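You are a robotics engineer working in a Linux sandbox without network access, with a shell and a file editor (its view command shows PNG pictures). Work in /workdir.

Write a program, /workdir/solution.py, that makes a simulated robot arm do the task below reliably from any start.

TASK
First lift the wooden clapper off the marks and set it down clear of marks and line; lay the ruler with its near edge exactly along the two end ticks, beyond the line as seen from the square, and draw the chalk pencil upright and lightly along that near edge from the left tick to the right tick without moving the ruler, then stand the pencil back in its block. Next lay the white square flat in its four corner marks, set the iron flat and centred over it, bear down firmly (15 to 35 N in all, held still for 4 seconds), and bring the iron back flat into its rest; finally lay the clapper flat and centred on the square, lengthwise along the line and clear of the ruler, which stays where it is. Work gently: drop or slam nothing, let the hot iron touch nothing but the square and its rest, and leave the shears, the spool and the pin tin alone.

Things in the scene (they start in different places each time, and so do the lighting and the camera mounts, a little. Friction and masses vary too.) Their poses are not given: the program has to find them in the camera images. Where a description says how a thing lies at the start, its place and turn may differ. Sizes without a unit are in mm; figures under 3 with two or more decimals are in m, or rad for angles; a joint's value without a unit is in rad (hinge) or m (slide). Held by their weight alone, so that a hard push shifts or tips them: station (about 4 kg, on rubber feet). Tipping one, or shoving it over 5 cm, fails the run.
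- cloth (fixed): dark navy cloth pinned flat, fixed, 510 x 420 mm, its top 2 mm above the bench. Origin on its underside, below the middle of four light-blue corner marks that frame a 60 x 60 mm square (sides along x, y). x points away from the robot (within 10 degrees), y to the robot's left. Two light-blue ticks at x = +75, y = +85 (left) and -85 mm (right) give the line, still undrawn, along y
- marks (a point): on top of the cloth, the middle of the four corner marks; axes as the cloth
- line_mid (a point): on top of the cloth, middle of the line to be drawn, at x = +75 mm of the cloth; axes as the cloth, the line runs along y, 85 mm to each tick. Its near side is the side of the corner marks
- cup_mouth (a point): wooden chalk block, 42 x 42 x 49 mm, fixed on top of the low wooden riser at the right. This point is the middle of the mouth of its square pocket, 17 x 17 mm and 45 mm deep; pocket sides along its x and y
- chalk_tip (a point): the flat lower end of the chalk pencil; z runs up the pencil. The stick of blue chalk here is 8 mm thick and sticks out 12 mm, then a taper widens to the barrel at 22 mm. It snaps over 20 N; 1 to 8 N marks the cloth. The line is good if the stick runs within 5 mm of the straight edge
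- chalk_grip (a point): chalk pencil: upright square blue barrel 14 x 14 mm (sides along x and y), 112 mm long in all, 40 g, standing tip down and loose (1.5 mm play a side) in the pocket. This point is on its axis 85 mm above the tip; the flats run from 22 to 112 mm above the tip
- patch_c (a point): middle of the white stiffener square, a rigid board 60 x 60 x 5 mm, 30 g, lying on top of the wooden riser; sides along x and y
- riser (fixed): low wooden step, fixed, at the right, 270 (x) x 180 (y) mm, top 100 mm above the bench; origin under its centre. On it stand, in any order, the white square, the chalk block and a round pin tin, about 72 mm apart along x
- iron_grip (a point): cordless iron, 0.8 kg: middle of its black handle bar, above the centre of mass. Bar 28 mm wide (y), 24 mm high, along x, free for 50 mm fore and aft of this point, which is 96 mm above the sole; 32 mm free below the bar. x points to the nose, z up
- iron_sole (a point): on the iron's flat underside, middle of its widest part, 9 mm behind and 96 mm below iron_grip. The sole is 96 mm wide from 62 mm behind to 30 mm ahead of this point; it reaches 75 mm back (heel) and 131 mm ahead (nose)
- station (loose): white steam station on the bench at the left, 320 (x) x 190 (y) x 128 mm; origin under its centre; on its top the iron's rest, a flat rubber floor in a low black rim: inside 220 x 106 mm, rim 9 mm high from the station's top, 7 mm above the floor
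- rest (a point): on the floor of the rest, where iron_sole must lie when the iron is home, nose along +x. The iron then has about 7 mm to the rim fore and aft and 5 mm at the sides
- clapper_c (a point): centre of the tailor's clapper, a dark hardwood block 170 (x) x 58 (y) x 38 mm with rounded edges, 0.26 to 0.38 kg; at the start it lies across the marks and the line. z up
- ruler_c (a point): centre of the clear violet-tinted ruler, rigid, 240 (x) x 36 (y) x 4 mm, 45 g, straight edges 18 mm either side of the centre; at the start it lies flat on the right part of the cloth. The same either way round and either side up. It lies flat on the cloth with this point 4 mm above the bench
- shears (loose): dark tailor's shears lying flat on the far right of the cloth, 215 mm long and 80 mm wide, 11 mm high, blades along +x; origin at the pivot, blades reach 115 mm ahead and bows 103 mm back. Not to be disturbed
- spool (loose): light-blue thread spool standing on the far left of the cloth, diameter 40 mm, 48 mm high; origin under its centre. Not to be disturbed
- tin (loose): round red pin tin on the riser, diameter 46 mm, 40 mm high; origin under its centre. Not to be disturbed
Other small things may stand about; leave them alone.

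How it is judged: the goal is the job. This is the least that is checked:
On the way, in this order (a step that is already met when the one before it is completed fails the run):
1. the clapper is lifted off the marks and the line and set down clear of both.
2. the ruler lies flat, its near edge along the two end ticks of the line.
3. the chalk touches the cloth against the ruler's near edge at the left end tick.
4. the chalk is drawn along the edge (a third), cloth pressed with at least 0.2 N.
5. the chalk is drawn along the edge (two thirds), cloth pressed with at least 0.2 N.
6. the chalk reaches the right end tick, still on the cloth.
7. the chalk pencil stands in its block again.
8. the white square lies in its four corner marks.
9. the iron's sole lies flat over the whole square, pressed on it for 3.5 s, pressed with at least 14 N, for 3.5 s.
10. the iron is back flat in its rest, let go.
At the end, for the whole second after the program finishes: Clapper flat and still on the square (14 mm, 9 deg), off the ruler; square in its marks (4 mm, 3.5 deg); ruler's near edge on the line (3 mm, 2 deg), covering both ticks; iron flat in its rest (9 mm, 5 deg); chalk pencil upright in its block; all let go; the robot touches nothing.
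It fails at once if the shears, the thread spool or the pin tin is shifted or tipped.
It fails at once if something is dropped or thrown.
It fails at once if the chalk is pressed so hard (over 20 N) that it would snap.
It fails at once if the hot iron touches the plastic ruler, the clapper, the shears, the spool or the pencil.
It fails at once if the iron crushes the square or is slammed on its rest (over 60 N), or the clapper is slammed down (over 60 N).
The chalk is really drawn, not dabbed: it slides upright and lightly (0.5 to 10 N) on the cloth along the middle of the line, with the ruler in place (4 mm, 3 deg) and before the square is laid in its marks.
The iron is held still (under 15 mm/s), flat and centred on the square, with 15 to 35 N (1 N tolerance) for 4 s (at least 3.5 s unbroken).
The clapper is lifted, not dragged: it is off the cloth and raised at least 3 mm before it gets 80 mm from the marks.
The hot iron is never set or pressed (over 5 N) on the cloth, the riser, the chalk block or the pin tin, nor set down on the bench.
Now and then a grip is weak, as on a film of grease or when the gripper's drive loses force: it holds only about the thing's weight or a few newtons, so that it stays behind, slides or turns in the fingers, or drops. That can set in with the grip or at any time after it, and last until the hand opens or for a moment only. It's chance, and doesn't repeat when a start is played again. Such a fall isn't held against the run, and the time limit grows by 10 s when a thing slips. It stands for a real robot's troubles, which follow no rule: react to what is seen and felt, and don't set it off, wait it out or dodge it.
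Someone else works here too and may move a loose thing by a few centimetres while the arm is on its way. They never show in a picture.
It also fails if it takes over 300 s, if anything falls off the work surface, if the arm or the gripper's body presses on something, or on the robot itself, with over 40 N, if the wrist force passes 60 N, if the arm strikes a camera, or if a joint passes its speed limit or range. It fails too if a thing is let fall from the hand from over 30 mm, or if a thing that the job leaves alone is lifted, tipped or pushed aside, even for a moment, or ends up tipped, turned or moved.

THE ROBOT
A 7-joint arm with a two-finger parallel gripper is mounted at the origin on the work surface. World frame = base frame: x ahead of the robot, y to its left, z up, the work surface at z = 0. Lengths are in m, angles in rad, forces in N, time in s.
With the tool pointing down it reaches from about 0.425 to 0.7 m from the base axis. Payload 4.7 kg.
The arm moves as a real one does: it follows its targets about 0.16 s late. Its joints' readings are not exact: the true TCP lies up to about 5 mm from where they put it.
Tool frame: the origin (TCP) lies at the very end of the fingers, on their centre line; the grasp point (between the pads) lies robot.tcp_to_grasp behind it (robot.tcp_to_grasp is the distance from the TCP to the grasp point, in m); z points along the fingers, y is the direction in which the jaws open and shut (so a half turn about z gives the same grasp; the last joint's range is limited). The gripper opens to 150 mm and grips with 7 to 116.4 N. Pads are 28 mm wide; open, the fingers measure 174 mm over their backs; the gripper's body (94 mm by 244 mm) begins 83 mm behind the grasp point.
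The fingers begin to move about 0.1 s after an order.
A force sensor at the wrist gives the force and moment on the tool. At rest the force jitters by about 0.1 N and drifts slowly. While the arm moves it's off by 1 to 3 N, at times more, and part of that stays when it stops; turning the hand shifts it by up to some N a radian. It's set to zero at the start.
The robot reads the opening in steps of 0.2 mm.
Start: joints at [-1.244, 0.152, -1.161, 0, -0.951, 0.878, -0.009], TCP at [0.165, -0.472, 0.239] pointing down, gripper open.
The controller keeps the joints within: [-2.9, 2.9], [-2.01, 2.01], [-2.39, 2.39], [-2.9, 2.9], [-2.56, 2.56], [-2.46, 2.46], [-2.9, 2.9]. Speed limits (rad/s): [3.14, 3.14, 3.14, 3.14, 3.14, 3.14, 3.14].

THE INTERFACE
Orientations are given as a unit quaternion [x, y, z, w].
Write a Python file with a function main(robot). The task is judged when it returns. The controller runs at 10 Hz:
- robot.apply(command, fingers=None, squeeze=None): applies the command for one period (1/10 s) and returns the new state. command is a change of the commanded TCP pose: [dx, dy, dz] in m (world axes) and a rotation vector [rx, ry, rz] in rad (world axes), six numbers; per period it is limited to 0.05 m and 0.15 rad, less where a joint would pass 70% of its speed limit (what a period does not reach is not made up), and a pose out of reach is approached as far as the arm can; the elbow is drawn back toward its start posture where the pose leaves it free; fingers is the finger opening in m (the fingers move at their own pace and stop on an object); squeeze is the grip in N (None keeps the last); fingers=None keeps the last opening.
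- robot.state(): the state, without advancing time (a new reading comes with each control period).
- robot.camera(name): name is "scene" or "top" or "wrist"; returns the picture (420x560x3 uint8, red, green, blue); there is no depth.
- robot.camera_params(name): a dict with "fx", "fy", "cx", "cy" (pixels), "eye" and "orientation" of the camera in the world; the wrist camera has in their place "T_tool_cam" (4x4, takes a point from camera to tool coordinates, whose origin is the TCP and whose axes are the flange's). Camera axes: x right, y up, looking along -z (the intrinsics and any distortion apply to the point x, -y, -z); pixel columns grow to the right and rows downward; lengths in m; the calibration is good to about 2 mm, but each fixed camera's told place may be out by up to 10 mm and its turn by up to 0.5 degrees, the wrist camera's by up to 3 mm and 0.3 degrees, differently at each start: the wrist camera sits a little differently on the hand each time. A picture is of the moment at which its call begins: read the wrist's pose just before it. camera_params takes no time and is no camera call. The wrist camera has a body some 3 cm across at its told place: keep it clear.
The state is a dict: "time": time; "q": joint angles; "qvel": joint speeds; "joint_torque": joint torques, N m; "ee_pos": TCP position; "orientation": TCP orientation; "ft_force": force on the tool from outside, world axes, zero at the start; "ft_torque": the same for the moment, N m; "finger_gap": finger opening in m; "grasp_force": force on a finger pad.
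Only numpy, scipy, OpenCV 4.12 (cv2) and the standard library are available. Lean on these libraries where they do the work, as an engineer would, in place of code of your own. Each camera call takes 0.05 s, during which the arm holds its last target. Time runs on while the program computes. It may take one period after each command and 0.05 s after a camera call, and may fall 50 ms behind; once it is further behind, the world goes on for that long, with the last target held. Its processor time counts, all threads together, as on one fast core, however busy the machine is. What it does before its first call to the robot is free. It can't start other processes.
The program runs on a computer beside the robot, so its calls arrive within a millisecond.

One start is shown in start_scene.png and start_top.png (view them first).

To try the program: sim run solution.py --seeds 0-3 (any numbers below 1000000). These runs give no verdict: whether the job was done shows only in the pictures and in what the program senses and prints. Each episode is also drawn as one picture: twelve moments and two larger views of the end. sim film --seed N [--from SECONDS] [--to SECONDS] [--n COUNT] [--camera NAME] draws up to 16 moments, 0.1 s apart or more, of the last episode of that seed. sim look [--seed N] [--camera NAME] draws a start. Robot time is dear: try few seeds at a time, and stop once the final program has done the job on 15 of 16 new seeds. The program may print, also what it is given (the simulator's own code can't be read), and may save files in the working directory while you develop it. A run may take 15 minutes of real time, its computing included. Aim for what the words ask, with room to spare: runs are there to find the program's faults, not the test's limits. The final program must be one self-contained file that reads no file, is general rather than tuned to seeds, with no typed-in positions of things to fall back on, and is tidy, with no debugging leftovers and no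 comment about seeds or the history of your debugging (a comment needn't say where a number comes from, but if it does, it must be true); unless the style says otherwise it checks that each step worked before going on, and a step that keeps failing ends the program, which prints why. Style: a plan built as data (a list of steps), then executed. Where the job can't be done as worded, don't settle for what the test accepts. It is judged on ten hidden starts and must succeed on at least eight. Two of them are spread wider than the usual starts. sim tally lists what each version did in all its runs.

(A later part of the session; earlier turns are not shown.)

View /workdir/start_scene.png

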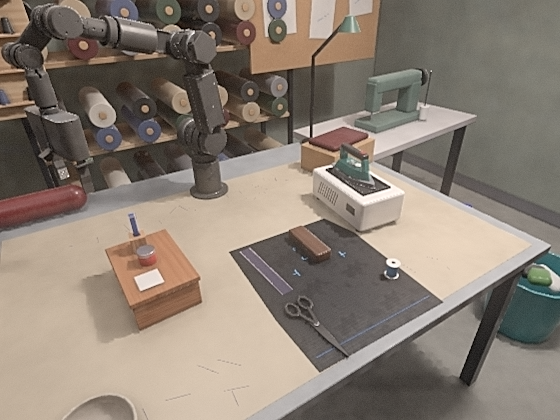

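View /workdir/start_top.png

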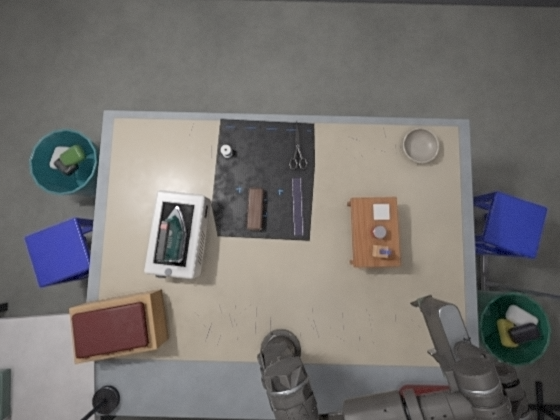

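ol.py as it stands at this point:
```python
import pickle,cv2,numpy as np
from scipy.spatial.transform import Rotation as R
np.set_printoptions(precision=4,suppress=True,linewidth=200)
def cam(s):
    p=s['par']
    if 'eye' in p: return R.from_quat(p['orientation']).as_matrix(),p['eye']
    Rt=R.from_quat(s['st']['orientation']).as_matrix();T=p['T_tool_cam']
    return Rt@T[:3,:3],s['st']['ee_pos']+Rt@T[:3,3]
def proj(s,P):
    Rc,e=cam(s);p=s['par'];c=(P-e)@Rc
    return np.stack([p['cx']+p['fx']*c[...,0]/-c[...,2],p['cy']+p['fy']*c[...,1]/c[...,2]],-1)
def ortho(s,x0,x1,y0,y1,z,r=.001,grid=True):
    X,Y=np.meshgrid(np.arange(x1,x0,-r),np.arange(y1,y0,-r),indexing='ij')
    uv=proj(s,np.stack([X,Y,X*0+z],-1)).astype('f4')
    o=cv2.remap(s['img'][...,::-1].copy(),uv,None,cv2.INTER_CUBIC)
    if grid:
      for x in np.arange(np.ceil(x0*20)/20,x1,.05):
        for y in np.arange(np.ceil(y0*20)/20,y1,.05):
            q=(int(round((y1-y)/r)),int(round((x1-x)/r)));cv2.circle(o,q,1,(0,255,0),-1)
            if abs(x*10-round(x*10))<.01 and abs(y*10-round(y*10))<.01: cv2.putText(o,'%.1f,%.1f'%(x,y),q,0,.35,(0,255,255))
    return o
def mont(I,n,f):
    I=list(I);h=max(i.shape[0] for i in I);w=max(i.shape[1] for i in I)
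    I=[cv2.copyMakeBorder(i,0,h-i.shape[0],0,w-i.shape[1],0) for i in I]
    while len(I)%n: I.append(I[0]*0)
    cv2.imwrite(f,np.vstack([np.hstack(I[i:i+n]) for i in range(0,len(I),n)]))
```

```bash
cd /workdir; cat > solution.py <<'E'
"""Rule a chalk line, iron a stiffener square and weight it with the clapper.

The job is the list PLAN at the end of the file.  Every step looks before it acts and checks its
result; a step that fails is tried again, and one that keeps failing ends the program.

Units are m, rad, N and s.  A planar pose is (x, y, yaw).  The hand's yaw is the heading of its
camera side; in the hand's plan view u runs that way and v runs across, along the jaws.
"""
from dataclasses import dataclass, field
from typing import Callable, NamedTuple

import cv2
import numpy as np
from scipy.optimize import least_squares
from scipy.spatial.transform import Rotation

PI = np.pi
DT = 0.1

# Heights above the bench
CLOTH_TOP = 0.002
RISER_TOP = 0.100
POCKET_FLOOR = 0.104
BLOCK_TOP = 0.149
REST_FLOOR = 0.130
RIM_TOP = 0.137
CRUISE_FLOOR = 0.060        # above the spool, the clapper and all that lies flat

# Cloth frame (origin in the middle of the marks)
LINE_X, TICK_Y = 0.075, 0.085
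CLOTH_MIDDLE = (0.125, -0.012)
PARKING_X = -0.182          # on the bench, just short of the cloth's near edge

IRON_SOLE_X = -0.009        # from the grip point
IRON_HOME_X = -0.019        # grip point, from the middle of the rim
PRESS_FORCE, PRESS_TIME = 25.0, 4.6

PENCIL_LENGTH = 0.112
CHALK_RADIUS = 0.004
CHALK_GAP = 0.001           # between the stick and the ruler
CHALK_FORCE, CHALK_SPEED = 3.5, 0.020


class Failure(Exception):
    """A step did not work.  `resume` names an earlier step to go back to."""

    def __init__(self, reason, resume=None):
        super().__init__(reason)
        self.resume = resume


# ---------------------------------------------------------------- planar geometry

def turn2(angle):
    c, s = np.cos(angle), np.sin(angle)
    return np.array([[c, -s], [s, c]])


def to_world(pose, points):
    return np.asarray(points) @ turn2(pose[2]).T + pose[:2]


def to_local(pose, points):
    return (np.asarray(points) - pose[:2]) @ turn2(pose[2])


def compose(pose, x=0.0, y=0.0, yaw=0.0):
    return np.r_[to_world(pose, (x, y)), pose[2] + yaw]


def wrap(angle, period):
    return (angle + period / 2) % period - period / 2


def turned_near(pose, yaw, period):
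    """The same pose of a symmetric thing, with the yaw that is nearest to `yaw`."""
    return np.r_[pose[:2], yaw + wrap(pose[2] - yaw, period)]


def inside(pose, size, point):
    return bool(np.all(np.abs(to_local(pose, point)) < np.array(size) / 2))


def box_points(pose, size, top):
    """Points (x, y, top) that cover a rectangle: closely along its sides, loosely within."""
    def ticks(length, pitch):
        return np.linspace(-length / 2, length / 2, int(length / pitch) + 2)
    length, width = size
    points = [(x, y) for x in ticks(length, 0.006) for y in (-width / 2, width / 2)]
    points += [(x, y) for x in (-length / 2, length / 2) for y in ticks(width, 0.006)]
    points += [(x, y) for x in ticks(length, 0.03) for y in ticks(width, 0.03)]
    return np.c_[to_world(pose, points), np.full(len(points), top)]


def disc_points(pose, radius, top):
    angles = np.linspace(0, 2 * PI, 24, endpoint=False)
    return np.c_[pose[0] + radius * np.cos(angles), pose[1] + radius * np.sin(angles), np.full(24, top)]


# ---------------------------------------------------------------- vision

def colour(red, green, blue):
    """A feature that is a weighted sum of the log colour channels, so ratios that light hardly changes."""
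    return (red, green, blue)


DARK = colour(0, 0, -1)
WHITE = colour(0, 0, 1)
PALE = colour(1, 0, 0)
RED = colour(1, -1, 0)
ORANGE = colour(1, 0, -1)
BLUE = colour(-1, 0, 1)
YELLOW = colour(-1, 1, 0)
VIOLET = colour(1, -2, 1)


class Line(NamedTuple):
    """A straight feature in a thing's own frame, where coordinate `axis` equals `at`."""
    axis: int
    at: float
    span: tuple             # its extent along the other axis
    feature: tuple
    contrast: float
    sign: int               # +1, -1: an edge, the feature falls toward that side; 0: a bright stripe


def rectangle(length, width, feature, contrast, x=0.0, cover=0.85):
    along, across = cover * length / 2, cover * width / 2
    return [line for s in (1, -1) for line in (
        Line(0, x + s * length / 2, (-across, across), feature, contrast, s),
        Line(1, s * width / 2, (x - along, x + along), feature, contrast, s))]


@dataclass(frozen=True, eq=False)
class Shape:
    lines: list             # what the search matches
    cell: float             # the search's grid
    period: float           # the turn after which it looks the same
    fine: list = None       # what the final fit follows, if not `lines`
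    slack: float = 0.002    # how far a seen line may lie from the fitted one


MARK_LINES = [Line(axis, a * 0.033, tuple(sorted((b * 0.021, b * 0.030))), WHITE, 0.25, 0)
              for axis in (0, 1) for a in (1, -1) for b in (1, -1)]
TICK_LINES = [line for s in (1, -1) for line in (
    Line(1, s * TICK_Y, (0.061, 0.072), WHITE, 0.25, 0),
    Line(1, s * TICK_Y, (0.078, 0.089), WHITE, 0.25, 0),
    Line(0, LINE_X, tuple(sorted((s * 0.088, s * 0.098))), WHITE, 0.25, 0))]
MARKS_SHAPE = Shape([line._replace(feature=BLUE, contrast=0.15) for line in MARK_LINES + TICK_LINES],
                    0.001, 2 * PI, MARK_LINES + TICK_LINES)
CLOTH_SHAPE = Shape(rectangle(0.510, 0.420, DARK, 0.4), 0.005, PI, slack=0.008)
RISER_SHAPE = Shape(rectangle(0.270, 0.180, ORANGE, 0.3), 0.003, PI, slack=0.006)
RIM_SHAPE = Shape(rectangle(0.232, 0.118, DARK, 0.7), 0.002, PI, slack=0.003)
BLOCK_SHAPE = Shape(rectangle(0.042, 0.042, YELLOW, 0.08), 0.0015, PI / 2)
TIN_SHAPE = Shape(rectangle(0.045, 0.045, BLUE, 0.3, cover=0.3), 0.0015, PI / 2, slack=0.003)
SQUARE_SHAPE = Shape(rectangle(0.060, 0.060, WHITE, 0.3), 0.002, PI / 2)
CLAPPER_SHAPE = Shape(rectangle(0.170, 0.058, RED, 0.09), 0.002, PI, slack=0.004)
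RULER_SHAPE = Shape(rectangle(0.240, 0.033, VIOLET, 0.08), 0.002, PI,
                    [Line(0, s * 0.120, (-0.012, 0.012), VIOLET, 0.08, s) for s in (1, -1)]
                    + [Line(1, s * 0.0169, (-0.115, 0.115), PALE, 0.2, 0) for s in (1, -1)])
# The iron is known by the red button on its handle and the handle's sides against the teal body.
IRON_SHAPE = Shape(rectangle(0.016, 0.020, RED, 0.4, x=0.042, cover=0.7)
                   + [Line(1, s * 0.0135, (-0.045, 0.025), RED, 0.25, s) for s in (1, -1)], 0.0015, 2 * PI)


class Trace(NamedTuple):
    """The points found along one line, with their offsets from it."""
    line: Line
    along: np.ndarray
    offset: np.ndarray
    visible: int            # how many points were looked for


class View:
    """A picture with its camera's pose.  `usable` is zero where the robot hides the scene."""

    def __init__(self, image, params, rotation, eye, usable=None):
        self.log = cv2.GaussianBlur(np.log(image.astype(np.float32) + 12), (0, 0), 0.6)
        self.K = np.array([[params["fx"], 0, -params["cx"]], [0, -params["fy"], -params["cy"]], [0, 0, -1]])
        self.rotation, self.eye = rotation, eye
        self.usable = np.ones(image.shape[:2], np.uint8) if usable is None else usable
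        self.features = {}

    def feature(self, weights):
        if weights not in self.features:
            self.features[weights] = self.log @ np.float32(weights)
        return self.features[weights]

    def pixels(self, points):
        h = (np.asarray(points) - self.eye) @ self.rotation @ self.K.T
        return h[..., :2] / h[..., 2:]

    def hide(self, points):
        cv2.fillConvexPoly(self.usable, cv2.convexHull(self.pixels(points).astype(np.int32)), 0)

    def warp(self, image, origin, row_step, column_step, size):
        """Resample on the plane grid origin + row * row_step + column * column_step."""
        H = self.K @ self.rotation.T @ np.c_[column_step, row_step, origin - self.eye]
        return cv2.warpPerspective(image, H, (int(size[1]), int(size[0])),
                                   flags=cv2.INTER_LINEAR | cv2.WARP_INVERSE_MAP)

    def match(self, shape, pose, z, radius):
        """Best score and place of the shape at the yaw of `pose`, within `radius` of it."""
        cell, n = shape.cell, int(radius / shape.cell)
        half = np.array([max(abs(line.at) if line.axis == axis else max(map(abs, line.span))
                             for line in shape.lines) for axis in (0, 1)])
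        half = np.ceil(half / cell).astype(int) + n + 4
        axes = np.c_[turn2(pose[2]).T, np.zeros(2)] * cell
        grid = (np.r_[pose[:2], z] - half @ axes, axes[0], axes[1], 2 * half + 1)
        usable = cv2.erode(self.warp(self.usable, *grid), np.ones((5, 5), np.uint8))
        score, responses = 0.0, {}
        for line in shape.lines:
            key = (line.axis, line.feature, line.contrast, line.sign)
            if key not in responses:
                f = self.warp(self.feature(line.feature), *grid)
                step = 2 if line.sign else 4
                before, after = np.roll(f, step, line.axis), np.roll(f, -step, line.axis)
                rise = line.sign * (before - after) if line.sign else f - np.maximum(before, after)
                responses[key] = (np.tanh(rise / line.contrast) - 0.3) * usable
            count = max(int(round((line.span[1] - line.span[0]) / cell)), 1)
            mean = cv2.blur(responses[key], (count, 1) if line.axis == 0 else (1, count))
            middle = (line.at, np.mean(line.span)) if line.axis == 0 else (np.mean(line.span), line.at)
            i, j = half + np.round(np.array(middle) / cell).astype(int)
            score = score + mean[i - n:i + n + 1, j - n:j + n + 1]
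        best = np.unravel_index(np.argmax(score), score.shape)
        return score[best], compose(pose, *((np.array(best) - n) * cell))

    def trace(self, line, pose, z, reach):
        """Follow a line, looking up to `reach` to either side of where `pose` puts it."""
        pixel = np.linalg.norm(np.r_[pose[:2], z] - self.eye) / self.K[0, 0]
        step, core = pixel / 3, max(0.0025, 2 * pixel)
        n, m = int((reach + core) / step) + 2, int(core / step)
        along = np.linspace(*line.span, int(np.clip((line.span[1] - line.span[0]) / (1.5 * pixel), 5, 60)))
        axes = np.c_[turn2(pose[2]).T, np.zeros(2)]
        normal, tangent = axes[line.axis], axes[1 - line.axis]
        grid = (np.r_[pose[:2], z] + (line.at - n * step) * normal + along[0] * tangent,
                (along[1] - along[0]) * tangent, step * normal, (len(along), 2 * n + 1))
        visible = self.warp(self.usable, *grid).all(axis=1)
        f = cv2.GaussianBlur(self.warp(self.feature(line.feature), *grid), (7, 1), 0)
        signal = -line.sign * np.gradient(f, axis=1) if line.sign else f
        peak = m + np.argmax(signal[:, m:-m], axis=1)
        window = peak[:, None] + np.arange(-m, m + 1)
        values = np.take_along_axis(signal, window, 1)
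        base = 0.0 if line.sign else np.maximum(values[:, 0], values[:, -1])
        strength = values.sum(axis=1) if line.sign else values[:, m] - base
        weight = np.maximum(values - (0.6 * base + 0.4 * values[:, m])[:, None], 0) + 1e-9
        offset = ((weight * window).sum(axis=1) / weight.sum(axis=1) - n) * step
        good = visible & (strength > 0.5 * line.contrast)
        return Trace(line, along[good], offset[good], int(visible.sum()))

    def fit(self, shape, pose, z):
        """Refine a pose on the shape's lines; None unless enough of them are really there."""
        for reach in (max(3 * shape.cell, 2 * shape.slack), 1.5 * shape.slack):
            traces = [self.trace(line, pose, z, reach) for line in shape.fine or shape.lines]
            # Unknowns: shift x and y, turn, and how far all edges lie outside the drawn ones.
            rows = [np.c_[np.tile(np.eye(2)[t.line.axis], (len(t.along), 1)),
                          t.along * (1 if t.line.axis else -1), np.full(len(t.along), t.line.sign)] for t in traces]
            A = np.vstack(rows + [np.diag([0.01, 0.01, 0.001, 1.0])])
            b = np.concatenate([t.offset for t in traces] + [np.zeros(4)])
            x = least_squares(lambda x: A @ x - b, np.zeros(4), lambda x: A.copy(), loss="cauchy",
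                              f_scale=shape.slack / 3, gtol=1e-12, max_nfev=20).x
            pose = compose(pose, *x[:3])
        found = [(t, np.sum(np.abs(row @ x - t.offset) < shape.slack) / t.visible)
                 for t, row in zip(traces, rows) if t.visible >= 4]
        clear = [t.line.axis for t, share in found if share > 0.5]
        if len(clear) < 3 or len(set(clear)) < 2 or np.mean([share for _, share in found]) < 0.65:
            return None
        return pose

    def find(self, shape, guess, z, radius, turn):
        """The shape's pose at height z, within `radius` and `turn` of the guess, or None."""
        extent = max(max(abs(line.at), *map(abs, line.span)) for line in shape.lines)
        turn = min(turn, shape.period / 2)
        yaws = np.linspace(-turn, turn, 2 * int(np.ceil(turn * extent / (2 * shape.cell))) + 1)
        _, pose = max((self.match(shape, compose(guess, yaw=yaw), z, radius) for yaw in yaws), key=lambda r: r[0])
        return self.fit(shape, pose, z)


# ---------------------------------------------------------------- arm

# The chain as fitted to the arm's own readings: each joint's axis and the link that follows it.
JOINT_AXES = np.array([(0, 0, 1), (0, 1, 0), (0, -1, 0), (0, 0, 1), (0, -1, 0), (0, 1, 0), (0, 0, 1)], float)
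LINKS = np.array([(0, 0, 0.241), (0, 0.0102, 0.3416), (0, 0, 0.1862), (0, -0.0054, 0.1862),
                  (0, 0, 0.1148), (0, 0, 0.181), (0, 0, 0.181)])
START_JOINTS = np.array([-1.244, 0.152, -1.161, 0, -0.951, 0.878, -0.009])
WRIST_TURN = 2.75           # usable range of the last joint
CAMERA_U = 0.083


def forward(joints):
    position, rotation = np.zeros(3), np.eye(3)
    for turn, link in zip(Rotation.from_rotvec(JOINT_AXES * joints[:, None]).as_matrix(), LINKS):
        rotation = rotation @ turn
        position = position + rotation @ link
    return position, rotation


def hand_rotation(yaw, pitch=0.0):
    """Fingers down; a positive pitch leans them toward the camera side."""
    return Rotation.from_euler("ZY", [yaw, PI - pitch]).as_matrix()


def reach_at(z):
    """How far from the base axis the fingers get when they point down at this height."""
    return np.sqrt(0.822 ** 2 - (z + 0.121) ** 2)


def hand_boxes(gap):
    """Rows of (u from, u to, |v| from, |v| to, height of the underside above the TCP)."""
    return [(-0.016, 0.016, gap / 2, gap / 2 + 0.013, 0.0),      # fingers
            (-0.024, 0.024, 0.0, gap / 2 + 0.050, 0.094),        # their carriages
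            (-0.036, 0.036, 0.0, 0.122, 0.105),                  # body
            (0.0, 0.066, 0.0, 0.026, 0.098),                     # bracket
            (0.0, 0.100, 0.0, 0.026, 0.185)]                     # camera


def box_distances(boxes, pose, points):
    """Distances in plan, one row for each box of the hand at `pose`."""
    u, v = to_local(pose, points[:, :2]).T
    u0, u1, v0, v1, _ = np.array(boxes).T[:, :, None]
    return np.hypot(np.maximum(np.maximum(u0 - u, u - u1), 0), np.maximum(np.maximum(v0 - abs(v), abs(v) - v1), 0))


def side_clearance(boxes, pose, z, points):
    """Least distance from the hand at height z to the obstacles that reach up to its parts."""
    high = points[:, 2] > z + np.array(boxes)[:, 4:] - 0.0003
    return np.min(box_distances(boxes, pose, points), where=high, initial=1.0)


def free_height(boxes, pose, points, margin):
    """Lowest TCP height that keeps the hand `margin` away from all obstacles."""
    near = box_distances(boxes, pose, points) < margin
    return np.max(points[:, 2] - np.array(boxes)[:, 4:] + margin, where=near, initial=0.0)


class Arm:
    """Moves the hand in true coordinates, that is with the joints' estimated offsets taken out."""

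    def __init__(self, robot):
        self.robot = robot
        self.state = robot.state()
        self.joint_offsets = np.zeros(7)
        self.camera_offset = np.zeros(6)
        self.sent_position, self.sent_rotation = forward(START_JOINTS)
        self.position = self.sent_position.copy()
        self.yaw, self.pitch = START_JOINTS[0] - START_JOINTS[6], 0.0
        self.tcp = self.state["ee_pos"]
        self.gap, self.squeeze = 0.15, 30.0
        self.held = None
        self.zero = 0.0

    @property
    def pose(self):
        return np.r_[self.position[:2], self.yaw]

    @property
    def time(self):
        return self.state["time"]

    @property
    def load(self):
        """Upward force on the hand since the last tare."""
        return self.state["ft_force"][2] - self.zero

    def step(self):
        """Send the present target for one period."""
        read_position, read_rotation = forward(self.state["q"])
        true_position, true_rotation = forward(self.state["q"] + self.joint_offsets)
        error = true_position - read_position
        position = self.position - error
        rotation = read_rotation @ true_rotation.T @ hand_rotation(self.yaw, self.pitch)
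        turn = Rotation.from_matrix(rotation @ self.sent_rotation.T).as_rotvec()
        self.state = self.robot.apply(np.r_[position - self.sent_position, turn], self.gap, self.squeeze)
        self.sent_position, self.sent_rotation = position, rotation
        self.tcp = self.state["ee_pos"] + error
        if self.held and self.state["finger_gap"] < self.held.width - 0.006:
            thing, self.held = self.held, None
            raise Dropped(thing)

    def wait(self, seconds):
        for _ in range(round(seconds / DT)):
            self.step()

    def settle(self, tolerance=0.001, patience=1.5):
        """Wait in free space until the hand is at its target."""
        for count in range(round(patience / DT)):
            self.step()
            if count >= 1 and np.linalg.norm(self.tcp - self.position) < tolerance:
                return
        if np.linalg.norm(self.tcp - self.position) > 0.004 and abs(self.state["qvel"]).max() < 0.01:
            # The controller has dropped part of a command: count from where the hand is.
            self.sent_position = self.state["ee_pos"]
            self.sent_rotation = Rotation.from_quat(self.state["orientation"]).as_matrix()
            self.wait(0.6)

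    def move(self, pose=None, z=None, pitch=None, speed=0.26):
        """A smooth straight move; what is not given stays."""
        start = np.r_[self.position, self.yaw, self.pitch]
        goal = start.copy()
        if pose is not None:
            goal[[0, 1, 3]] = pose
        goal[2] = goal[2] if z is None else z
        goal[4] = goal[4] if pitch is None else pitch
        distance, angle = np.linalg.norm((goal - start)[:3]), np.linalg.norm((goal - start)[3:])
        duration = max(distance / speed, 2.2 * np.sqrt(distance), angle / 0.9, 0.9 * np.sqrt(angle))
        count = int(np.ceil(duration / DT))
        for s in np.arange(1, count + 1) / max(count, 1):
            target = start + s * s * (3 - 2 * s) * (goal - start)
            self.position, self.yaw, self.pitch = target[:3], target[3], target[4]
            self.step()

    def tare(self):
        readings = []
        for _ in range(3):
            self.step()
            readings.append(self.state["ft_force"][2])
        self.zero = np.mean(readings)

    def descend(self, z, speed, limit):
        """Go down to z; True if a force of `limit` stopped the hand first, which then rests there lightly."""
        while self.position[2] > z:
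            self.position[2] = max(z, self.position[2] - speed * DT)
            self.step()
            if self.load > limit:
                self.position[2] = self.tcp[2]
                self.step()
                return True
        return False

    def fingers(self, gap):
        self.gap = gap
        for _ in range(12):
            self.step()
            if abs(self.state["finger_gap"] - gap) < 0.001:
                break

    def grip(self, thing):
        """Close gently on the thing; False if something of its width is not between the pads."""
        self.squeeze = thing.squeeze
        while self.gap > thing.width - 0.006:
            self.gap -= 0.004
            self.step()
        self.gap = 0.0
        self.wait(0.4)
        if abs(self.state["finger_gap"] - thing.width) > 0.003:
            self.fingers(min(max(self.state["finger_gap"], thing.width) + 0.01, 0.15))
            return False
        self.held = thing
        return True

    def release(self):
        thing, self.held = self.held, None
        self.fingers(thing.opening)

    def wrist_camera(self, joints, camera_offset):
        position, rotation = forward(joints)
        mount = self.robot.camera_params("wrist")["T_tool_cam"]
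        tweak = Rotation.from_rotvec(camera_offset[3:]).as_matrix()
        return rotation @ tweak @ mount[:3, :3], position + rotation @ (mount[:3, 3] + camera_offset[:3])

    def wrist_view(self):
        self.step()
        image = self.robot.camera("wrist")
        usable = np.ones(image.shape[:2], np.uint8)
        usable[228:] = 0                # fingers and body
        usable[188:, 175:335] = 0       # bracket
        return View(image, self.robot.camera_params("wrist"),
                    *self.wrist_camera(self.state["q"] + self.joint_offsets, self.camera_offset), usable)

    def fixed_view(self, name):
        params = self.robot.camera_params(name)
        rotation = Rotation.from_quat(params["orientation"]).as_matrix()
        return View(self.robot.camera(name), params, rotation, params["eye"])


# ---------------------------------------------------------------- the things that are handled

@dataclass(frozen=True, eq=False)
class Thing:
    name: str
    shape: Shape
    size: tuple             # length and width in plan
    height: float           # of the face that the camera sees
    width: float            # between the pads
    opening: float          # of the fingers before and after the grip
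    hang: float             # of its underside below the TCP, when held
    squeeze: float
    weight: float
    look: tuple = None      # TCP for the last look: how far behind its middle, how high above its underside
    shifts: tuple = (0.0,)  # where along it the grip may be

    @property
    def thin(self):
        return self.height < 0.01


CLAPPER = Thing("clapper", CLAPPER_SHAPE, (0.170, 0.058), 0.037, 0.058, 0.084, 0.010, 60, 3.2, (0.0, 0.075))
RULER = Thing("ruler", RULER_SHAPE, (0.240, 0.036), 0.004, 0.036, 0.046, 0.0006, 30, 0.45, (0.015, 0.070))
SQUARE = Thing("square", SQUARE_SHAPE, (0.060, 0.060), 0.005, 0.060, 0.070, 0.0006, 25, 0.3, (0.080, 0.070),
               (0.0, -0.005, 0.005, -0.010, 0.010))
IRON = Thing("iron", IRON_SHAPE, (0.250, 0.096), 0.109, 0.028, 0.056, 0.0845, 100, 7.9, (0.050, 0.135))
PENCIL = Thing("pencil", BLOCK_SHAPE, (0.014, 0.014), PENCIL_LENGTH, 0.014, 0.034, 0.0635, 40, 0.4)


class Dropped(Failure):
    def __init__(self, thing):
        super().__init__(f"the {thing.name} slipped out of the fingers")
        self.thing = thing


class Job:
    """What is known of the scene, and the skills that the plan is made of."""

    def __init__(self, robot):
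        self.arm = Arm(robot)
        self.poses = {}         # planar poses by name
        self.floors = {}        # what height each loose thing lies at
        self.shift = 0.0        # of the present grip along the thing
        self.hang = 0.0         # of the held thing's underside below the TCP

    # ------------------------------------------------------------ getting about

    def obstacles(self, without=None):
        known = self.poses
        points = [box_points(known["riser"], (0.270, 0.180), RISER_TOP),
                  box_points(known["rim"], (0.320, 0.190), RIM_TOP)]
        skipped = (without, self.arm.held)
        if "block" in known:
            points += [box_points(known["block"], (0.042, 0.042), BLOCK_TOP),
                       disc_points(known["tin"], 0.023, RISER_TOP + 0.040)]
            if PENCIL not in skipped:
                points.append(box_points(known["block"], (0.020, 0.020), POCKET_FLOOR + PENCIL_LENGTH))
        else:
            points.append(box_points(known["riser"], (0.220, 0.080), POCKET_FLOOR + PENCIL_LENGTH))
        if IRON not in skipped:
            floor = self.floors["iron"]
            points += [box_points(compose(known["iron"], 0.019), (0.210, 0.100), floor + 0.055),
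                       box_points(known["iron"], (0.130, 0.030), floor + IRON.height)]
        for thing in (CLAPPER, RULER, SQUARE):
            if thing not in skipped and thing.name in known:
                points.append(box_points(known[thing.name], thing.size, self.floors[thing.name] + thing.height))
        return np.vstack(points)

    def travel(self, pose, z):
        """Up, across and down to the pose, or as near to it as reach and obstacles allow."""
        arm, points = self.arm, self.obstacles()
        boxes = hand_boxes(max(arm.gap, arm.state["finger_gap"]))
        floor = CRUISE_FLOOR
        if arm.held:
            length, width = arm.held.size
            boxes.append((-length / 2, length / 2, 0.0, width / 2, -self.hang))
            floor = 0.030 if arm.held is RULER else floor + self.hang
        pose = np.array(pose, float)
        z = max(z, free_height(boxes, pose, points, 0.008))
        pose[:2] *= min(1.0, reach_at(z) / np.hypot(*pose[:2]))
        path = np.linspace(arm.pose, pose, 25)
        cruise = max(floor, *(free_height(boxes, p, points, 0.018) for p in path))
        if arm.position[2] < cruise - 0.002:
            arm.move(z=cruise, speed=0.15)
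        arm.move(pose, max(z, cruise))
        arm.move(z=z, speed=0.15)

    def floor_at(self, point):
        if inside(self.poses["riser"], (0.270, 0.180), point):
            return RISER_TOP
        if inside(self.poses["rim"], (0.320, 0.190), point):
            return REST_FLOOR
        return CLOTH_TOP if inside(compose(self.poses["marks"], *CLOTH_MIDDLE), (0.510, 0.420), point) else 0.0

    def look(self, pose, z):
        self.travel(pose, z)
        self.arm.settle(0.003)
        return self.arm.wrist_view()

    def look_from_above(self, point, z, yaw, aside=0.0):
        """A picture from about straight over the point."""
        return self.look(compose(np.r_[point[:2], yaw], -CAMERA_U, aside), z)

    # ------------------------------------------------------------ finding things

    def survey(self):
        """Rough places of the large things from the top camera."""
        view = self.arm.fixed_view("top")

        def find(name, shape, guess, z, radius, turn):
            pose = view.find(shape, np.array(guess), z, radius, turn)
            if pose is None:
                raise Failure(f"the top camera does not show the {name}")
            return pose

        ahead = np.array([0.6, 0.0, 0.0])
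        cloth = find("cloth", CLOTH_SHAPE, ahead, CLOTH_TOP, 0.3, 0.4)
        marks = self.poses["marks"] = compose(cloth, -CLOTH_MIDDLE[0], -CLOTH_MIDDLE[1])
        self.poses["riser"] = find("riser", RISER_SHAPE, compose(marks, y=-0.45), RISER_TOP, 0.25, 0.6)
        rim = self.poses["rim"] = find("station", RIM_SHAPE, compose(marks, y=0.45), RIM_TOP, 0.25, 0.7)
        # Where to start looking for the loose things; each is measured before it is gripped.
        self.poses.update(iron=compose(rim, IRON_HOME_X), clapper=compose(marks, LINE_X / 2),
                          ruler=compose(marks, y=-0.16))
        self.floors.update(iron=REST_FLOOR, clapper=CLOTH_TOP, ruler=CLOTH_TOP, square=RISER_TOP)

    def survey_riser(self):
        riser = turned_near(self.poses["riser"], 0.0, PI)
        for yaw, aside in ((-PI / 2, 0.0), (-PI / 2, 0.06), (0.0, 0.0), (-PI / 2, -0.06)):
            view = self.look_from_above(riser, 0.35, riser[2] + yaw, aside)
            found = {"riser": view.find(RISER_SHAPE, riser, RISER_TOP, 0.04, 0.1),
                     "square": view.find(SQUARE_SHAPE, riser, RISER_TOP + SQUARE.height, 0.11, PI),
                     "block": view.find(BLOCK_SHAPE, riser, BLOCK_TOP, 0.11, PI),
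                     "tin": view.find(TIN_SHAPE, riser, RISER_TOP + 0.040, 0.11, 0.0)}
            missing = [name for name, pose in found.items() if pose is None]
            if not missing:
                self.poses.update(found)
                return
        raise Failure(f"cannot see the {missing[0]}")

    def measure_marks(self):
        """Fit the marks' pose, the joints' offsets and the camera's mount to pictures from all round."""
        arm, shots = self.arm, []
        for yaw, z, x, y in ((-PI / 2, 0.22, 0.04, 0.0), (-PI / 2, 0.08, 0.04, 0.04), (0.0, 0.22, 0.04, 0.0),
                             (PI / 2, 0.08, 0.04, -0.04), (PI / 2, 0.22, 0.04, 0.0), (0.0, 0.07, 0.03, 0.0)):
            marks = self.poses["marks"]
            self.travel(compose(compose(marks, x, y, yaw), -CAMERA_U), z)
            arm.settle()
            view = arm.wrist_view()
            marks = view.find(MARKS_SHAPE, marks, CLOTH_TOP, 0.012 if shots else 0.05, 0.02 if shots else 0.08)
            if marks is None:
                continue
            self.poses["marks"] = marks
            traces = [view.trace(line, marks, CLOTH_TOP, 0.002) for line in MARKS_SHAPE.fine]
            traces = [t for t in traces if len(t.along) >= 4]
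            local = np.array([np.roll((t.line.at + np.median(t.offset), t.along.mean()), t.line.axis) for t in traces])
            rays = (np.c_[to_world(marks, local), np.full(len(local), CLOTH_TOP)] - view.eye) @ view.rotation
            shots.append((arm.state["q"], rays, [t.line.axis for t in traces], [t.line.at for t in traces]))
        if len(shots) < 5:
            raise Failure("the marks and ticks are not clearly seen")

        def misses(x):
            result = []
            for joints, rays, axes, places in shots:
                rotation, eye = arm.wrist_camera(joints + x[:7], x[7:13])
                rays = rays @ rotation.T
                hits = to_local(x[13:], eye[:2] + rays[:, :2] * (CLOTH_TOP - eye[2]) / rays[:, 2:])
                result.append(hits[np.arange(len(axes)), axes] - places)
            return np.concatenate(result)

        spread = np.r_[np.full(7, 0.003), np.full(3, 0.002), np.full(3, 0.003)]
        x = least_squares(lambda x: np.r_[misses(x) / 0.0002, x[:13] / spread],
                          np.r_[np.zeros(13), self.poses["marks"]], x_scale=0.001, max_nfev=8).x
        if np.std(misses(x)) > 0.0006:
            raise Failure("the pictures of the marks do not agree")
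        arm.joint_offsets, arm.camera_offset, self.poses["marks"] = x[:7], x[7:13], x[13:]

    def hunt(self, thing):
        """Look from higher up, ever wider, for a thing that is not where it was expected."""
        last = self.poses[thing.name]
        for x, y, yaw in ((0, 0, 0), (0, 0, -PI / 2), (0.13, 0, 0), (-0.13, 0, 0), (0, 0.15, -PI / 2), (0, -0.15, -PI / 2)):
            spot = last + (x, y, 0)
            view = self.look_from_above(spot, 0.33, yaw)
            for floor in sorted({self.floors[thing.name], CLOTH_TOP, RISER_TOP},
                                key=lambda f: abs(f - self.floors[thing.name])):
                pose = view.find(thing.shape, spot, floor + thing.height, 0.15, PI)
                if pose is not None and abs(self.floor_at(pose[:2]) - floor) < 0.01:
                    self.poses[thing.name], self.floors[thing.name] = pose, self.floor_at(pose[:2])
                    return
        raise Failure(f"cannot find the {thing.name}")

    def choose_grip(self, thing):
        """The hand's pose on the thing, the grip's shift along it and the room that it leaves."""
        pose, points = self.poses[thing.name], self.obstacles(without=thing)
        z, period = self.floors[thing.name] + thing.hang, thing.shape.period
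        options = []
        for turn in np.arange(-2 * PI, 2 * PI + 0.1, period):
            for shift in thing.shifts:
                grip = compose(compose(pose, yaw=turn), shift)
                if abs(grip[2] - np.arctan2(grip[1], grip[0])) < WRIST_TURN:
                    room = side_clearance(hand_boxes(thing.opening), grip, z, points)
                    cost = -min(room, 0.010) + 0.2 * abs(shift) + 0.0005 * abs(grip[2] - self.arm.yaw)
                    options.append((cost, grip, shift, room))
        if not options:
            raise Failure(f"the wrist cannot turn to the {thing.name}")
        return min(options, key=lambda option: option[0])[1:]

    def locate(self, thing, yaw=None):
        """Measure a thing from close by, with the hand turned for the grip or as near as can be to `yaw`."""
        behind, above = thing.look
        for _ in range(5):
            last, floor = self.poses[thing.name], self.floors[thing.name]
            last = turned_near(last, self.choose_grip(thing)[0][2] if yaw is None else yaw, thing.shape.period)
            view = self.look(compose(last, -behind), floor + above)
            pose = view.find(thing.shape, last, floor + thing.height, 0.05, 0.6)
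            if pose is None:
                self.hunt(thing)
                continue
            self.poses[thing.name] = pose
            if np.linalg.norm(pose[:2] - last[:2]) < 0.008 and abs(pose[2] - last[2]) < 0.1:
                return pose
        raise Failure(f"cannot get a steady look at the {thing.name}")

    # ------------------------------------------------------------ picking up and setting down

    def pull_ruler_clear(self):
        """Slide the ruler toward the marks under the fingertips, to make room for the hand."""
        arm, ruler = self.arm, turned_near(self.poses["ruler"], self.poses["marks"][2], PI)
        arm.gap = 0.08
        self.travel(compose(ruler, yaw=PI / 2), self.floors["ruler"] + 0.015)
        arm.settle()
        arm.tare()
        if not arm.descend(self.floors["ruler"] + 0.001, 0.008, 2.0):
            raise Failure("the fingertips missed the ruler")
        self.stroke(to_world(ruler, (0.0, 0.045)), 0.03, 5.0)
        arm.move(z=arm.position[2] + 0.02, speed=0.1)
        self.poses["ruler"] = compose(ruler, y=0.045)

    def pick(self, thing):
        arm = self.arm
        arm.gap = thing.opening
        self.locate(thing)
        grip, shift, room = self.choose_grip(thing)
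        if thing is RULER and room < 0.004:
            self.pull_ruler_clear()
            arm.gap = thing.opening
            self.locate(thing)
            grip, shift, room = self.choose_grip(thing)
        if room < 0.001:
            raise Failure(f"there is no room for the hand at the {thing.name}")
        floor = self.floors[thing.name]
        self.take(thing, grip, floor)
        self.shift = shift

    def take(self, thing, grip, floor):
        """Come down round the thing, grip it and raise it a little."""
        arm, top = self.arm, floor + thing.height
        self.travel(grip, top + 0.012)
        arm.move(z=top + 0.005, speed=0.08)
        arm.settle()
        arm.tare()
        if thing.thin:
            # The fingertips feel for the surface, so that the pads get all of the thin edge.
            landed = arm.descend(floor - 0.004, 0.008, 1.5)
            blocked = not landed or arm.tcp[2] > floor + 0.0025
            floor = arm.tcp[2]
            arm.position[2] = floor + thing.hang
        else:
            blocked = arm.descend(top - 0.005, 0.018, 5.0)
            if not blocked:
                arm.move(z=floor + thing.hang, speed=0.08)
        if blocked:
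            raise Failure(f"the fingers did not get down beside the {thing.name}")
        arm.settle(0.0006, 0.6)
        if not arm.grip(thing):
            raise Failure(f"the {thing.name} is not between the fingers")
        self.hang = -thing.hang if thing.thin or thing is CLAPPER else thing.hang
        arm.move(z=arm.position[2] + 0.015, speed=0.04)

    def lower(self, pose, floor):
        """Bring the held thing to a planar pose and down until it rests on the floor."""
        arm, thing = self.arm, self.arm.held
        z = floor + self.hang
        self.travel(compose(pose, self.shift), z + 0.025)
        arm.move(z=z + (0.005 if thing.thin else 0.020), speed=0.06)
        arm.settle(0.0005, 2.0)
        arm.tare()
        if not arm.descend(z - 0.008, 0.006 if thing.thin else 0.012, thing.weight + 1.2):
            raise Failure(f"the {thing.name} did not touch down")

    def set_down(self, pose, floor):
        arm, thing = self.arm, self.arm.held
        self.lower(pose, floor)
        arm.wait(0.2)
        arm.release()
        self.poses[thing.name], self.floors[thing.name] = pose, floor
        arm.move(z=floor + thing.height + 0.012, speed=0.1)

    def stroke(self, end, speed, force):
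        """Slide to a point, pressing down with the given force.  Returns the forces that were felt."""
        arm = self.arm
        start, z = arm.position[:2].copy(), arm.tcp[2]
        steps = np.ones(int(np.linalg.norm(end - start) / (speed * DT)) + 4)
        steps[:4], steps[-4:] = (0.2, 0.4, 0.6, 0.8), (0.8, 0.6, 0.4, 0.2)
        felt = []
        for s in np.r_[np.zeros(5), np.cumsum(steps) / steps.sum(), np.ones(4)]:
            arm.position[:2] = start + s * (end - start)
            arm.position[2] += np.clip(0.00004 * (arm.load - force), -0.0002, 0.001)
            arm.step()
            felt.append(arm.load)
            if arm.tcp[2] < z - 0.002:
                break
        return np.array(felt[5:]), arm.tcp[2] >= z - 0.002

    # ------------------------------------------------------------ where things belong

    def parking(self):
        """A free place for the clapper before the cloth, as far from the robot's base as can be."""
        places = [compose(self.poses["marks"], PARKING_X, y, -PI / 2) for y in np.arange(0.0, 0.13, 0.02)]
        boxes = hand_boxes(CLAPPER.opening) + [(-0.085, 0.085, 0.0, 0.029, -CLAPPER.hang)]
        points = self.obstacles(without=CLAPPER)
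        return max(places, key=lambda place: np.hypot(*place[:2])
                   + 10 * min(side_clearance(boxes, place, CLAPPER.hang, points), 0.06)), 0.0

    def on_line(self):
        return compose(self.poses["marks"], LINE_X + RULER.width / 2, 0.0, -PI / 2), CLOTH_TOP

    def in_marks(self):
        return compose(self.poses["marks"], yaw=-PI / 2), CLOTH_TOP

    def on_square(self):
        return compose(self.poses["marks"], yaw=-PI / 2), CLOTH_TOP + SQUARE.height

    # ------------------------------------------------------------ steps

    def lies_at(self, thing, place, within):
        """Look whether the thing is at its place, within (along, across, turn)."""
        goal, _ = place(self)
        pose = self.locate(thing, self.arm.yaw)
        miss = np.r_[to_local(goal, pose[:2]), wrap(pose[2] - goal[2], thing.shape.period)]
        return bool(np.all(np.abs(miss) <= within))

    def lay(self, thing, place, within):
        if self.arm.held is not thing:
            self.pick(thing)
        goal, floor = place(self)
        if thing is SQUARE:
            goal = turned_near(goal, np.clip(self.arm.yaw, -PI / 2, PI / 2), PI / 2)
        if thing is RULER:
            # Away from the riser first, or the ruler's ends would sweep into it.
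            self.travel(np.r_[(goal[:2] + self.poses["marks"][:2]) / 2, self.arm.yaw], 0.030)
        self.set_down(goal, floor)
        if not self.lies_at(thing, place, within):
            raise Failure(f"the {thing.name} is not where it was to be laid")

    def keep(self, thing, place, within, redo=None):
        """Put a thing back if it has been moved; `redo` names a step that the move has spoilt."""
        if self.arm.held is thing or not self.lies_at(thing, place, within):
            if redo:
                raise Failure(f"the {thing.name} has been moved", resume=redo)
            self.lay(thing, place, within)

    def locate_block(self):
        """Measure the block from straight above; returns whether the pencil stands in it."""
        for yaw in (-PI / 2, 0.0, -PI / 2):
            last = turned_near(self.poses["block"], yaw, PI / 2)
            view = self.look_from_above(last, 0.24, last[2], 0.009)
            block = view.find(BLOCK_SHAPE, last, BLOCK_TOP, 0.02, 0.2)
            if block is not None:
                self.poses["block"] = turned_near(block, -PI / 2, PI / 2)
                axes = np.c_[turn2(block[2]).T, np.zeros(2)] * 0.001
                corner = np.r_[block[:2], POCKET_FLOOR + PENCIL_LENGTH] - 20 * axes.sum(axis=0)
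                return np.sum(view.warp(view.feature(BLUE), corner, *axes, (41, 41)) > 0.3) > 80
        raise Failure("cannot see the chalk block")

    def over_block(self):
        """Hold the pencil over its pocket; returns where the scene camera sees its free end, in hand axes."""
        arm, block = self.arm, self.poses["block"]
        z = BLOCK_TOP + PENCIL.hang + 0.012
        self.travel(block, z)
        arm.settle()
        view = arm.fixed_view("scene")
        ahead, down = np.r_[turn2(block[2])[:, 0], 0.0] * 0.001, np.array([0.0, 0.0, -0.001])
        corner = np.r_[block[:2], z] - 90 * ahead - 20 * down
        blue = view.warp(view.feature(BLUE), corner, down, ahead, (120, 181))
        return blue

    def draw_line(self):
        arm = self.arm
        if arm.held is PENCIL:
            self.stand_pencil()
        arm.gap = PENCIL.opening
        if not self.locate_block():
            raise Failure("the pencil is not in its block")
        self.take(PENCIL, self.poses["block"], POCKET_FLOOR)
        self.shift = 0.0
        arm.move(z=BLOCK_TOP + self.hang + 0.012, speed=0.06)
        self.upright = self.over_block()
        ruler = turned_near(self.poses["ruler"], -PI / 2, PI)
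        middle = to_local(ruler, to_world(self.poses["marks"], (LINE_X, 0.0)))[0]
        side = -(RULER.width / 2 + CHALK_GAP + CHALK_RADIUS)
        start = compose(ruler, middle - TICK_Y, side)
        z = CLOTH_TOP + self.hang
        self.travel(start, z + 0.030)
        arm.move(z=z + 0.012, speed=0.05)
        arm.settle(0.0004, 2.5)
        arm.tare()
        if not arm.descend(z - 0.004, 0.005, 1.2):
            raise Failure("the chalk did not reach the cloth")
        if arm.tcp[2] > z + 0.0025:
            raise Failure("the chalk met something above the cloth")
        felt, finished = self.stroke(to_world(ruler, (middle + TICK_Y + 0.001, side)), CHALK_SPEED, CHALK_FORCE)
        self.hang = arm.tcp[2] - CLOTH_TOP
        arm.move(z=arm.position[2] + 0.012, speed=0.04)
        if not finished or np.mean((felt > 1.0) & (felt < 8.0)) < 0.95:
            raise Failure("the chalk did not bear evenly on the cloth")

    def stand_pencil(self):
        arm = self.arm
        if arm.held is PENCIL:
            self.over_block()
            mouth, bottom = BLOCK_TOP + self.hang, POCKET_FLOOR + self.hang
            arm.move(z=mouth + 0.004, speed=0.05)
            arm.settle(0.0005)
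            arm.tare()
            for z, speed in ((mouth - 0.004, 0.006), (bottom + 0.005, 0.012), (bottom - 0.004, 0.006)):
                if arm.descend(z, speed, 3.0):
                    break
            if arm.tcp[2] > bottom + 0.015:
                raise Failure("the pencil did not go into its pocket")
            arm.release()
            arm.move(z=POCKET_FLOOR + PENCIL_LENGTH + 0.02, speed=0.12)
        if not self.locate_block():
            raise Failure("the pencil is not in its block")

    def press(self):
        arm = self.arm
        if arm.held is not IRON:
            self.pick(IRON)
        square, floor = self.on_square()
        pose = compose(turned_near(self.poses["square"], square[2], PI / 2), -IRON_SOLE_X)
        self.lower(pose, floor)
        z, steady, deadline = arm.tcp[2], 0.0, arm.time + PRESS_TIME + 5
        while steady < PRESS_TIME and arm.time < deadline and arm.tcp[2] > z - 0.004:
            arm.position[2] += np.clip(0.00003 * (arm.load - PRESS_FORCE), -0.0005, 0.001)
            arm.step()
            steady = steady + DT if abs(arm.load - PRESS_FORCE) < 6 else 0.0
        self.hang = arm.tcp[2] - floor
        arm.move(z=arm.tcp[2], speed=0.01)
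        if steady < PRESS_TIME:
            arm.release()
            self.poses["iron"], self.floors["iron"] = pose, floor
            arm.move(z=floor + IRON.height + 0.012, speed=0.1)
            raise Failure("the iron slid in the fingers while pressing")
        arm.move(z=arm.position[2] + 0.015, speed=0.04)

    def measure_rim(self):
        """Measure the rest from over it, round the iron if that is in the hand."""
        arm = self.arm
        for aside in (0.0, -0.05, 0.05):
            rim = turned_near(self.poses["rim"], 0.0, PI)
            view = self.look(compose(rim, IRON_HOME_X - 0.02, aside), RIM_TOP + IRON.hang + 0.04)
            if arm.held:
                outline = to_world(arm.pose, [(-0.09, 0.05), (0.03, 0.05), (0.08, 0.035), (0.125, 0.008),
                                              (0.125, -0.008), (0.08, -0.035), (0.03, -0.05), (-0.09, -0.05)])
                view.hide(np.c_[outline, np.full(8, arm.tcp[2] - self.hang)])
            rim = view.find(RIM_SHAPE, rim, RIM_TOP, 0.06, 0.4)
            if rim is not None:
                self.poses["rim"] = rim
                return
        raise Failure("cannot see the iron's rest")

    def in_rest(self):
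        return compose(self.poses["rim"], IRON_HOME_X), REST_FLOOR

    def rest_iron(self, within):
        if self.arm.held is not IRON:
            self.pick(IRON)
        self.measure_rim()
        self.lay(IRON, Job.in_rest, within)

    def withdraw(self):
        self.arm.move(z=self.arm.position[2] + 0.05)
        self.arm.settle()

    def recover(self, failure):
        """Get the hand into free space after a failure."""
        arm = self.arm
        if isinstance(failure, Dropped):
            name = failure.thing.name
            self.poses[name], self.floors[name] = np.r_[arm.tcp[:2], arm.yaw], self.floor_at(arm.tcp[:2])
            arm.position = arm.tcp.copy()
            arm.fingers(failure.thing.opening)
        arm.move(z=arm.position[2] + 0.015, speed=0.05)


# ---------------------------------------------------------------- the plan

class Step(NamedTuple):
    name: str
    action: Callable
    arguments: tuple = ()
    tries: int = 4


PLAN = [
    Step("survey the bench", Job.survey),
    Step("survey the riser", Job.survey_riser, tries=2),
    Step("lift the clapper aside", Job.lay, (CLAPPER, Job.parking, (0.04, 0.03, 0.35))),
    Step("measure the marks", Job.measure_marks, tries=3),
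    Step("lay the ruler", Job.lay, (RULER, Job.on_line, (0.015, 0.0012, 0.010))),
    Step("draw the line", Job.draw_line),
    Step("stand the pencil", Job.stand_pencil),
    Step("lay the square", Job.lay, (SQUARE, Job.in_marks, (0.0018, 0.0018, 0.03))),
    Step("press the square", Job.press),
    Step("rest the iron", Job.rest_iron, ((0.006, 0.0045, 0.04),)),
    Step("check the square", Job.keep, (SQUARE, Job.in_marks, (0.0025, 0.0025, 0.04))),
    Step("lay the clapper", Job.lay, (CLAPPER, Job.on_square, (0.006, 0.005, 0.07))),
    Step("check the ruler", Job.keep, (RULER, Job.on_line, (0.025, 0.002, 0.02))),
    Step("withdraw", Job.withdraw),
]


def execute(plan, job):
    names = [step.name for step in plan]
    failures = dict.fromkeys(names, 0)
    index, failure = 0, None
    while index < len(plan):
        step = plan[index]
        try:
            if failure:
                job.recover(failure)
            step.action(job, *step.arguments)
        except Failure as error:
            failure = error
            failures[step.name] += 1
            print(f"{job.arm.time:5.1f} s  {step.name}: {failure}")
            if failures[step.name] >= step.tries:
                print(f"Giving up: '{step.name}' failed {step.tries} times, the last time because {failure}.")
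                return
            index = names.index(failure.resume or step.name)
        else:
            print(f"{job.arm.time:5.1f} s  {step.name}: done")
            index, failure = index + 1, None
    print("The job is done.")


def main(robot):
    execute(PLAN, Job(robot))
E
cat > devtail.py <<'E'

# ---- development recorder
import pickle as _pk, traceback as _tb
_main=main
_REC=dict(log=[],shots=[],ev=[])
class _Rob:
    def __init__(s,r): s.r=r; s.tcp_to_grasp=r.tcp_to_grasp
    def state(s): return s.r.state()
    def camera_params(s,n): return s.r.camera_params(n)
    def apply(s,*a,**k):
        st=s.r.apply(*a,**k); j=_J[0]
        _REC['log'].append(dict(st,tgt=j.arm.position.copy(),yaw=j.arm.yaw,tcp=j.arm.tcp.copy(),zero=j.arm.zero,held=j.arm.held.name if j.arm.held else None,gap=j.arm.gap))
        if st['time']>296 and not _REC.get('saved'): _save()
        return st
    def camera(s,n):
        im=s.r.camera(n); _REC['shots'].append(dict(name=n,t=s.r.state()['time'],img=im,par=s.r.camera_params(n),finds=[])); return im
_J=[None]
_vi=View.__init__
def _vinit(s,*a,**k):
    _vi(s,*a,**k); s.rec=_REC['shots'][-1]; s.rec.update(rot=s.rotation,eye=s.eye,usable=s.usable)
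View.__init__=_vinit
_vf=View.find
_NAMES={id(v):k for k,v in list(globals().items()) if isinstance(v,Shape)}
def _vfind(s,shape,guess,z,radius,turn):
    p=_vf(s,shape,guess,z,radius,turn); s.rec['finds'].append((_NAMES[id(shape)],np.array(guess),z,radius,turn,p))
    if p is None: print('      miss',_NAMES[id(shape)],'t=%.1f'%s.rec['t'])
    return p
View.find=_vfind
_la=Job.lies_at
def _lies(s,thing,place,within):
    r=_la(s,thing,place,within); g=place(s)[0]; p=s.poses[thing.name]
    print('      %s off mm'%thing.name,(to_local(g,p[:2])*1e3).round(2),'deg %.2f'%np.degrees(wrap(p[2]-g[2],thing.shape.period))); return r
Job.lies_at=_lies
_st=Job.stroke
def _stroke(s,*a):
    n=len(_REC['log']); r=_st(s,*a); f=r[0]
    if len(f): print('      stroke F min %.1f mean %.1f max %.1f'%(f.min(),f.mean(),f.max()),'dz %.1f'%((_REC['log'][-1]['tcp'][2]-_REC['log'][n]['tcp'][2])*1e3))
    return r
Job.stroke=_stroke
def _save():
    _REC['saved']=1; j=_J[0]; _REC.update(poses=j.poses,jo=j.arm.joint_offsets,co=j.arm.camera_offset)
    tag='%d'%(j.arm.robot.camera_params('top')['eye'][0]*1e6%1e5)
    _pk.dump(_REC,open('d/run_%s.pkl'%tag,'wb')); print('tag',tag)
def main(robot):
    j=_J[0]=Job(_Rob(robot))
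    try: execute(PLAN,j)
    except BaseException as e: print(_tb.format_exc()[-900:])
    _save()
E
cat > off.py <<'E'
import pickle,cv2,numpy as np,time
import solution as S
from ol import mont
np.set_printoptions(precision=4,suppress=True,linewidth=220)
def load(t): return pickle.load(open(f'd/run_{t}.pkl','rb'))
def view(s): return S.View(s['img'],s['par'],s['rot'],s['eye'],s['usable'].copy())
def draw(im,v,shape,p,z,col=(0,255,0),k=1):
    for l in shape.fine or shape.lines:
        P=np.array([np.roll((l.at,a),l.axis) for a in l.span]);uv=((v.pixels(np.c_[S.to_world(p,P),[z,z]])+.5)*k-.5)*16
        cv2.line(im,*[tuple(int(x) for x in u) for u in uv],col,1,cv2.LINE_AA,4)
def show(R,f='m.png',t0=0,t1=999,n=4,h=260):
    I=[]
    for s in R['shots']:
        if not t0<=s['t']<=t1: continue
        im=s['img'][...,::-1].copy();v=view(s)
        for nm,g,z,r,tu,p in s['finds']: draw(im,v,getattr(S,nm),g if p is None else p,z,(0,0,255) if p is None else (0,255,0))
        im=im[:h] if s['name']=='wrist' else im[60:60+h]
        cv2.putText(im,'%.1f'%s['t'],(3,15),0,.5,(0,255,255));I.append(im)
    mont(I,n,f)
E
cat > t1.py <<'E'
from off import *
import ol
from scipy.spatial.transform import Rotation as R
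A=pickle.load(open('d/ex2.pkl','rb'))[0];B=pickle.load(open('d/ex3.pkl','rb'))[0]
def mk(s):
    u=np.ones((420,560),'u1')
    if s['name']=='wrist': u[228:]=0;u[188:,175:335]=0
    return S.View(s['img'],s['par'],*ol.cam(s),u)
W=[s for s in B if s['name']=='wrist'];W2=[s for s in A if s['name']=='wrist']
T=[(A[0],[('CLOTH',(.6,0,0),.002,.3,.4),('RISER',(.5,-.49,-.1),.1,.25,.6),('RIM',(.6,.4,-.1),.137,.25,.7)]),
(W[20],[('RISER',(.5,-.36,-.05),.1,.04,.1),('SQUARE',(.5,-.36,0),.105,.11,3),('BLOCK',(.5,-.36,0),.149,.11,3),('TIN',(.5,-.36,0),.14,.11,0)]),
(W[16],[('RULER',(.52,-.18,0),.006,.05,.6),('CLAPPER',(.57,-.04,-.1),.039,.05,.6),('MARKS',(.54,-.03,-.1),.002,.05,.08)]),
(W[0],[('RULER',(.52,-.18,0),.006,.15,3),('CLAPPER',(.57,-.04,-.1),.039,.15,3),('MARKS',(.54,-.03,-.1),.002,.05,.08),('SQUARE',(.54,-.03,-.1),.007,.15,3)]),
(W[2],[('CLAPPER',(.57,-.04,-.1),.039,.05,.6)]),
(W[27],[('IRON',(.46,.37,0),.239,.05,.6),('RIM',(.5,.37,-.1),.137,.06,.4)]),
(W2[12],[('IRON',(.46,.37,0),.239,.15,4),('RIM',(.5,.37,-.1),.137,.06,.4)]),
(W[18],[('BLOCK',(.43,-.36,0),.149,.02,.2)]),(W[28],[('RIM',(.5,.37,-.1),.137,.06,.4)])]
I=[]
for s,fs in T:
    v=mk(s);im=s['img'][...,::-1].copy()
    for n,g,z,r,tu in fs:
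        t=time.process_time();sh=getattr(S,n+'_SHAPE');p=v.find(sh,np.array(g,float),z,r,tu);print(n,p,'%.2f'%(time.process_time()-t))
        if p is not None: draw(im,v,sh,p,z)
    I.append(im[:300])
mont(I,3,'m.png');print(S.forward(S.START_JOINTS),S.hand_rotation(-1.235),S.hand_rotation(0,.3))
E
python3 t1.py
```

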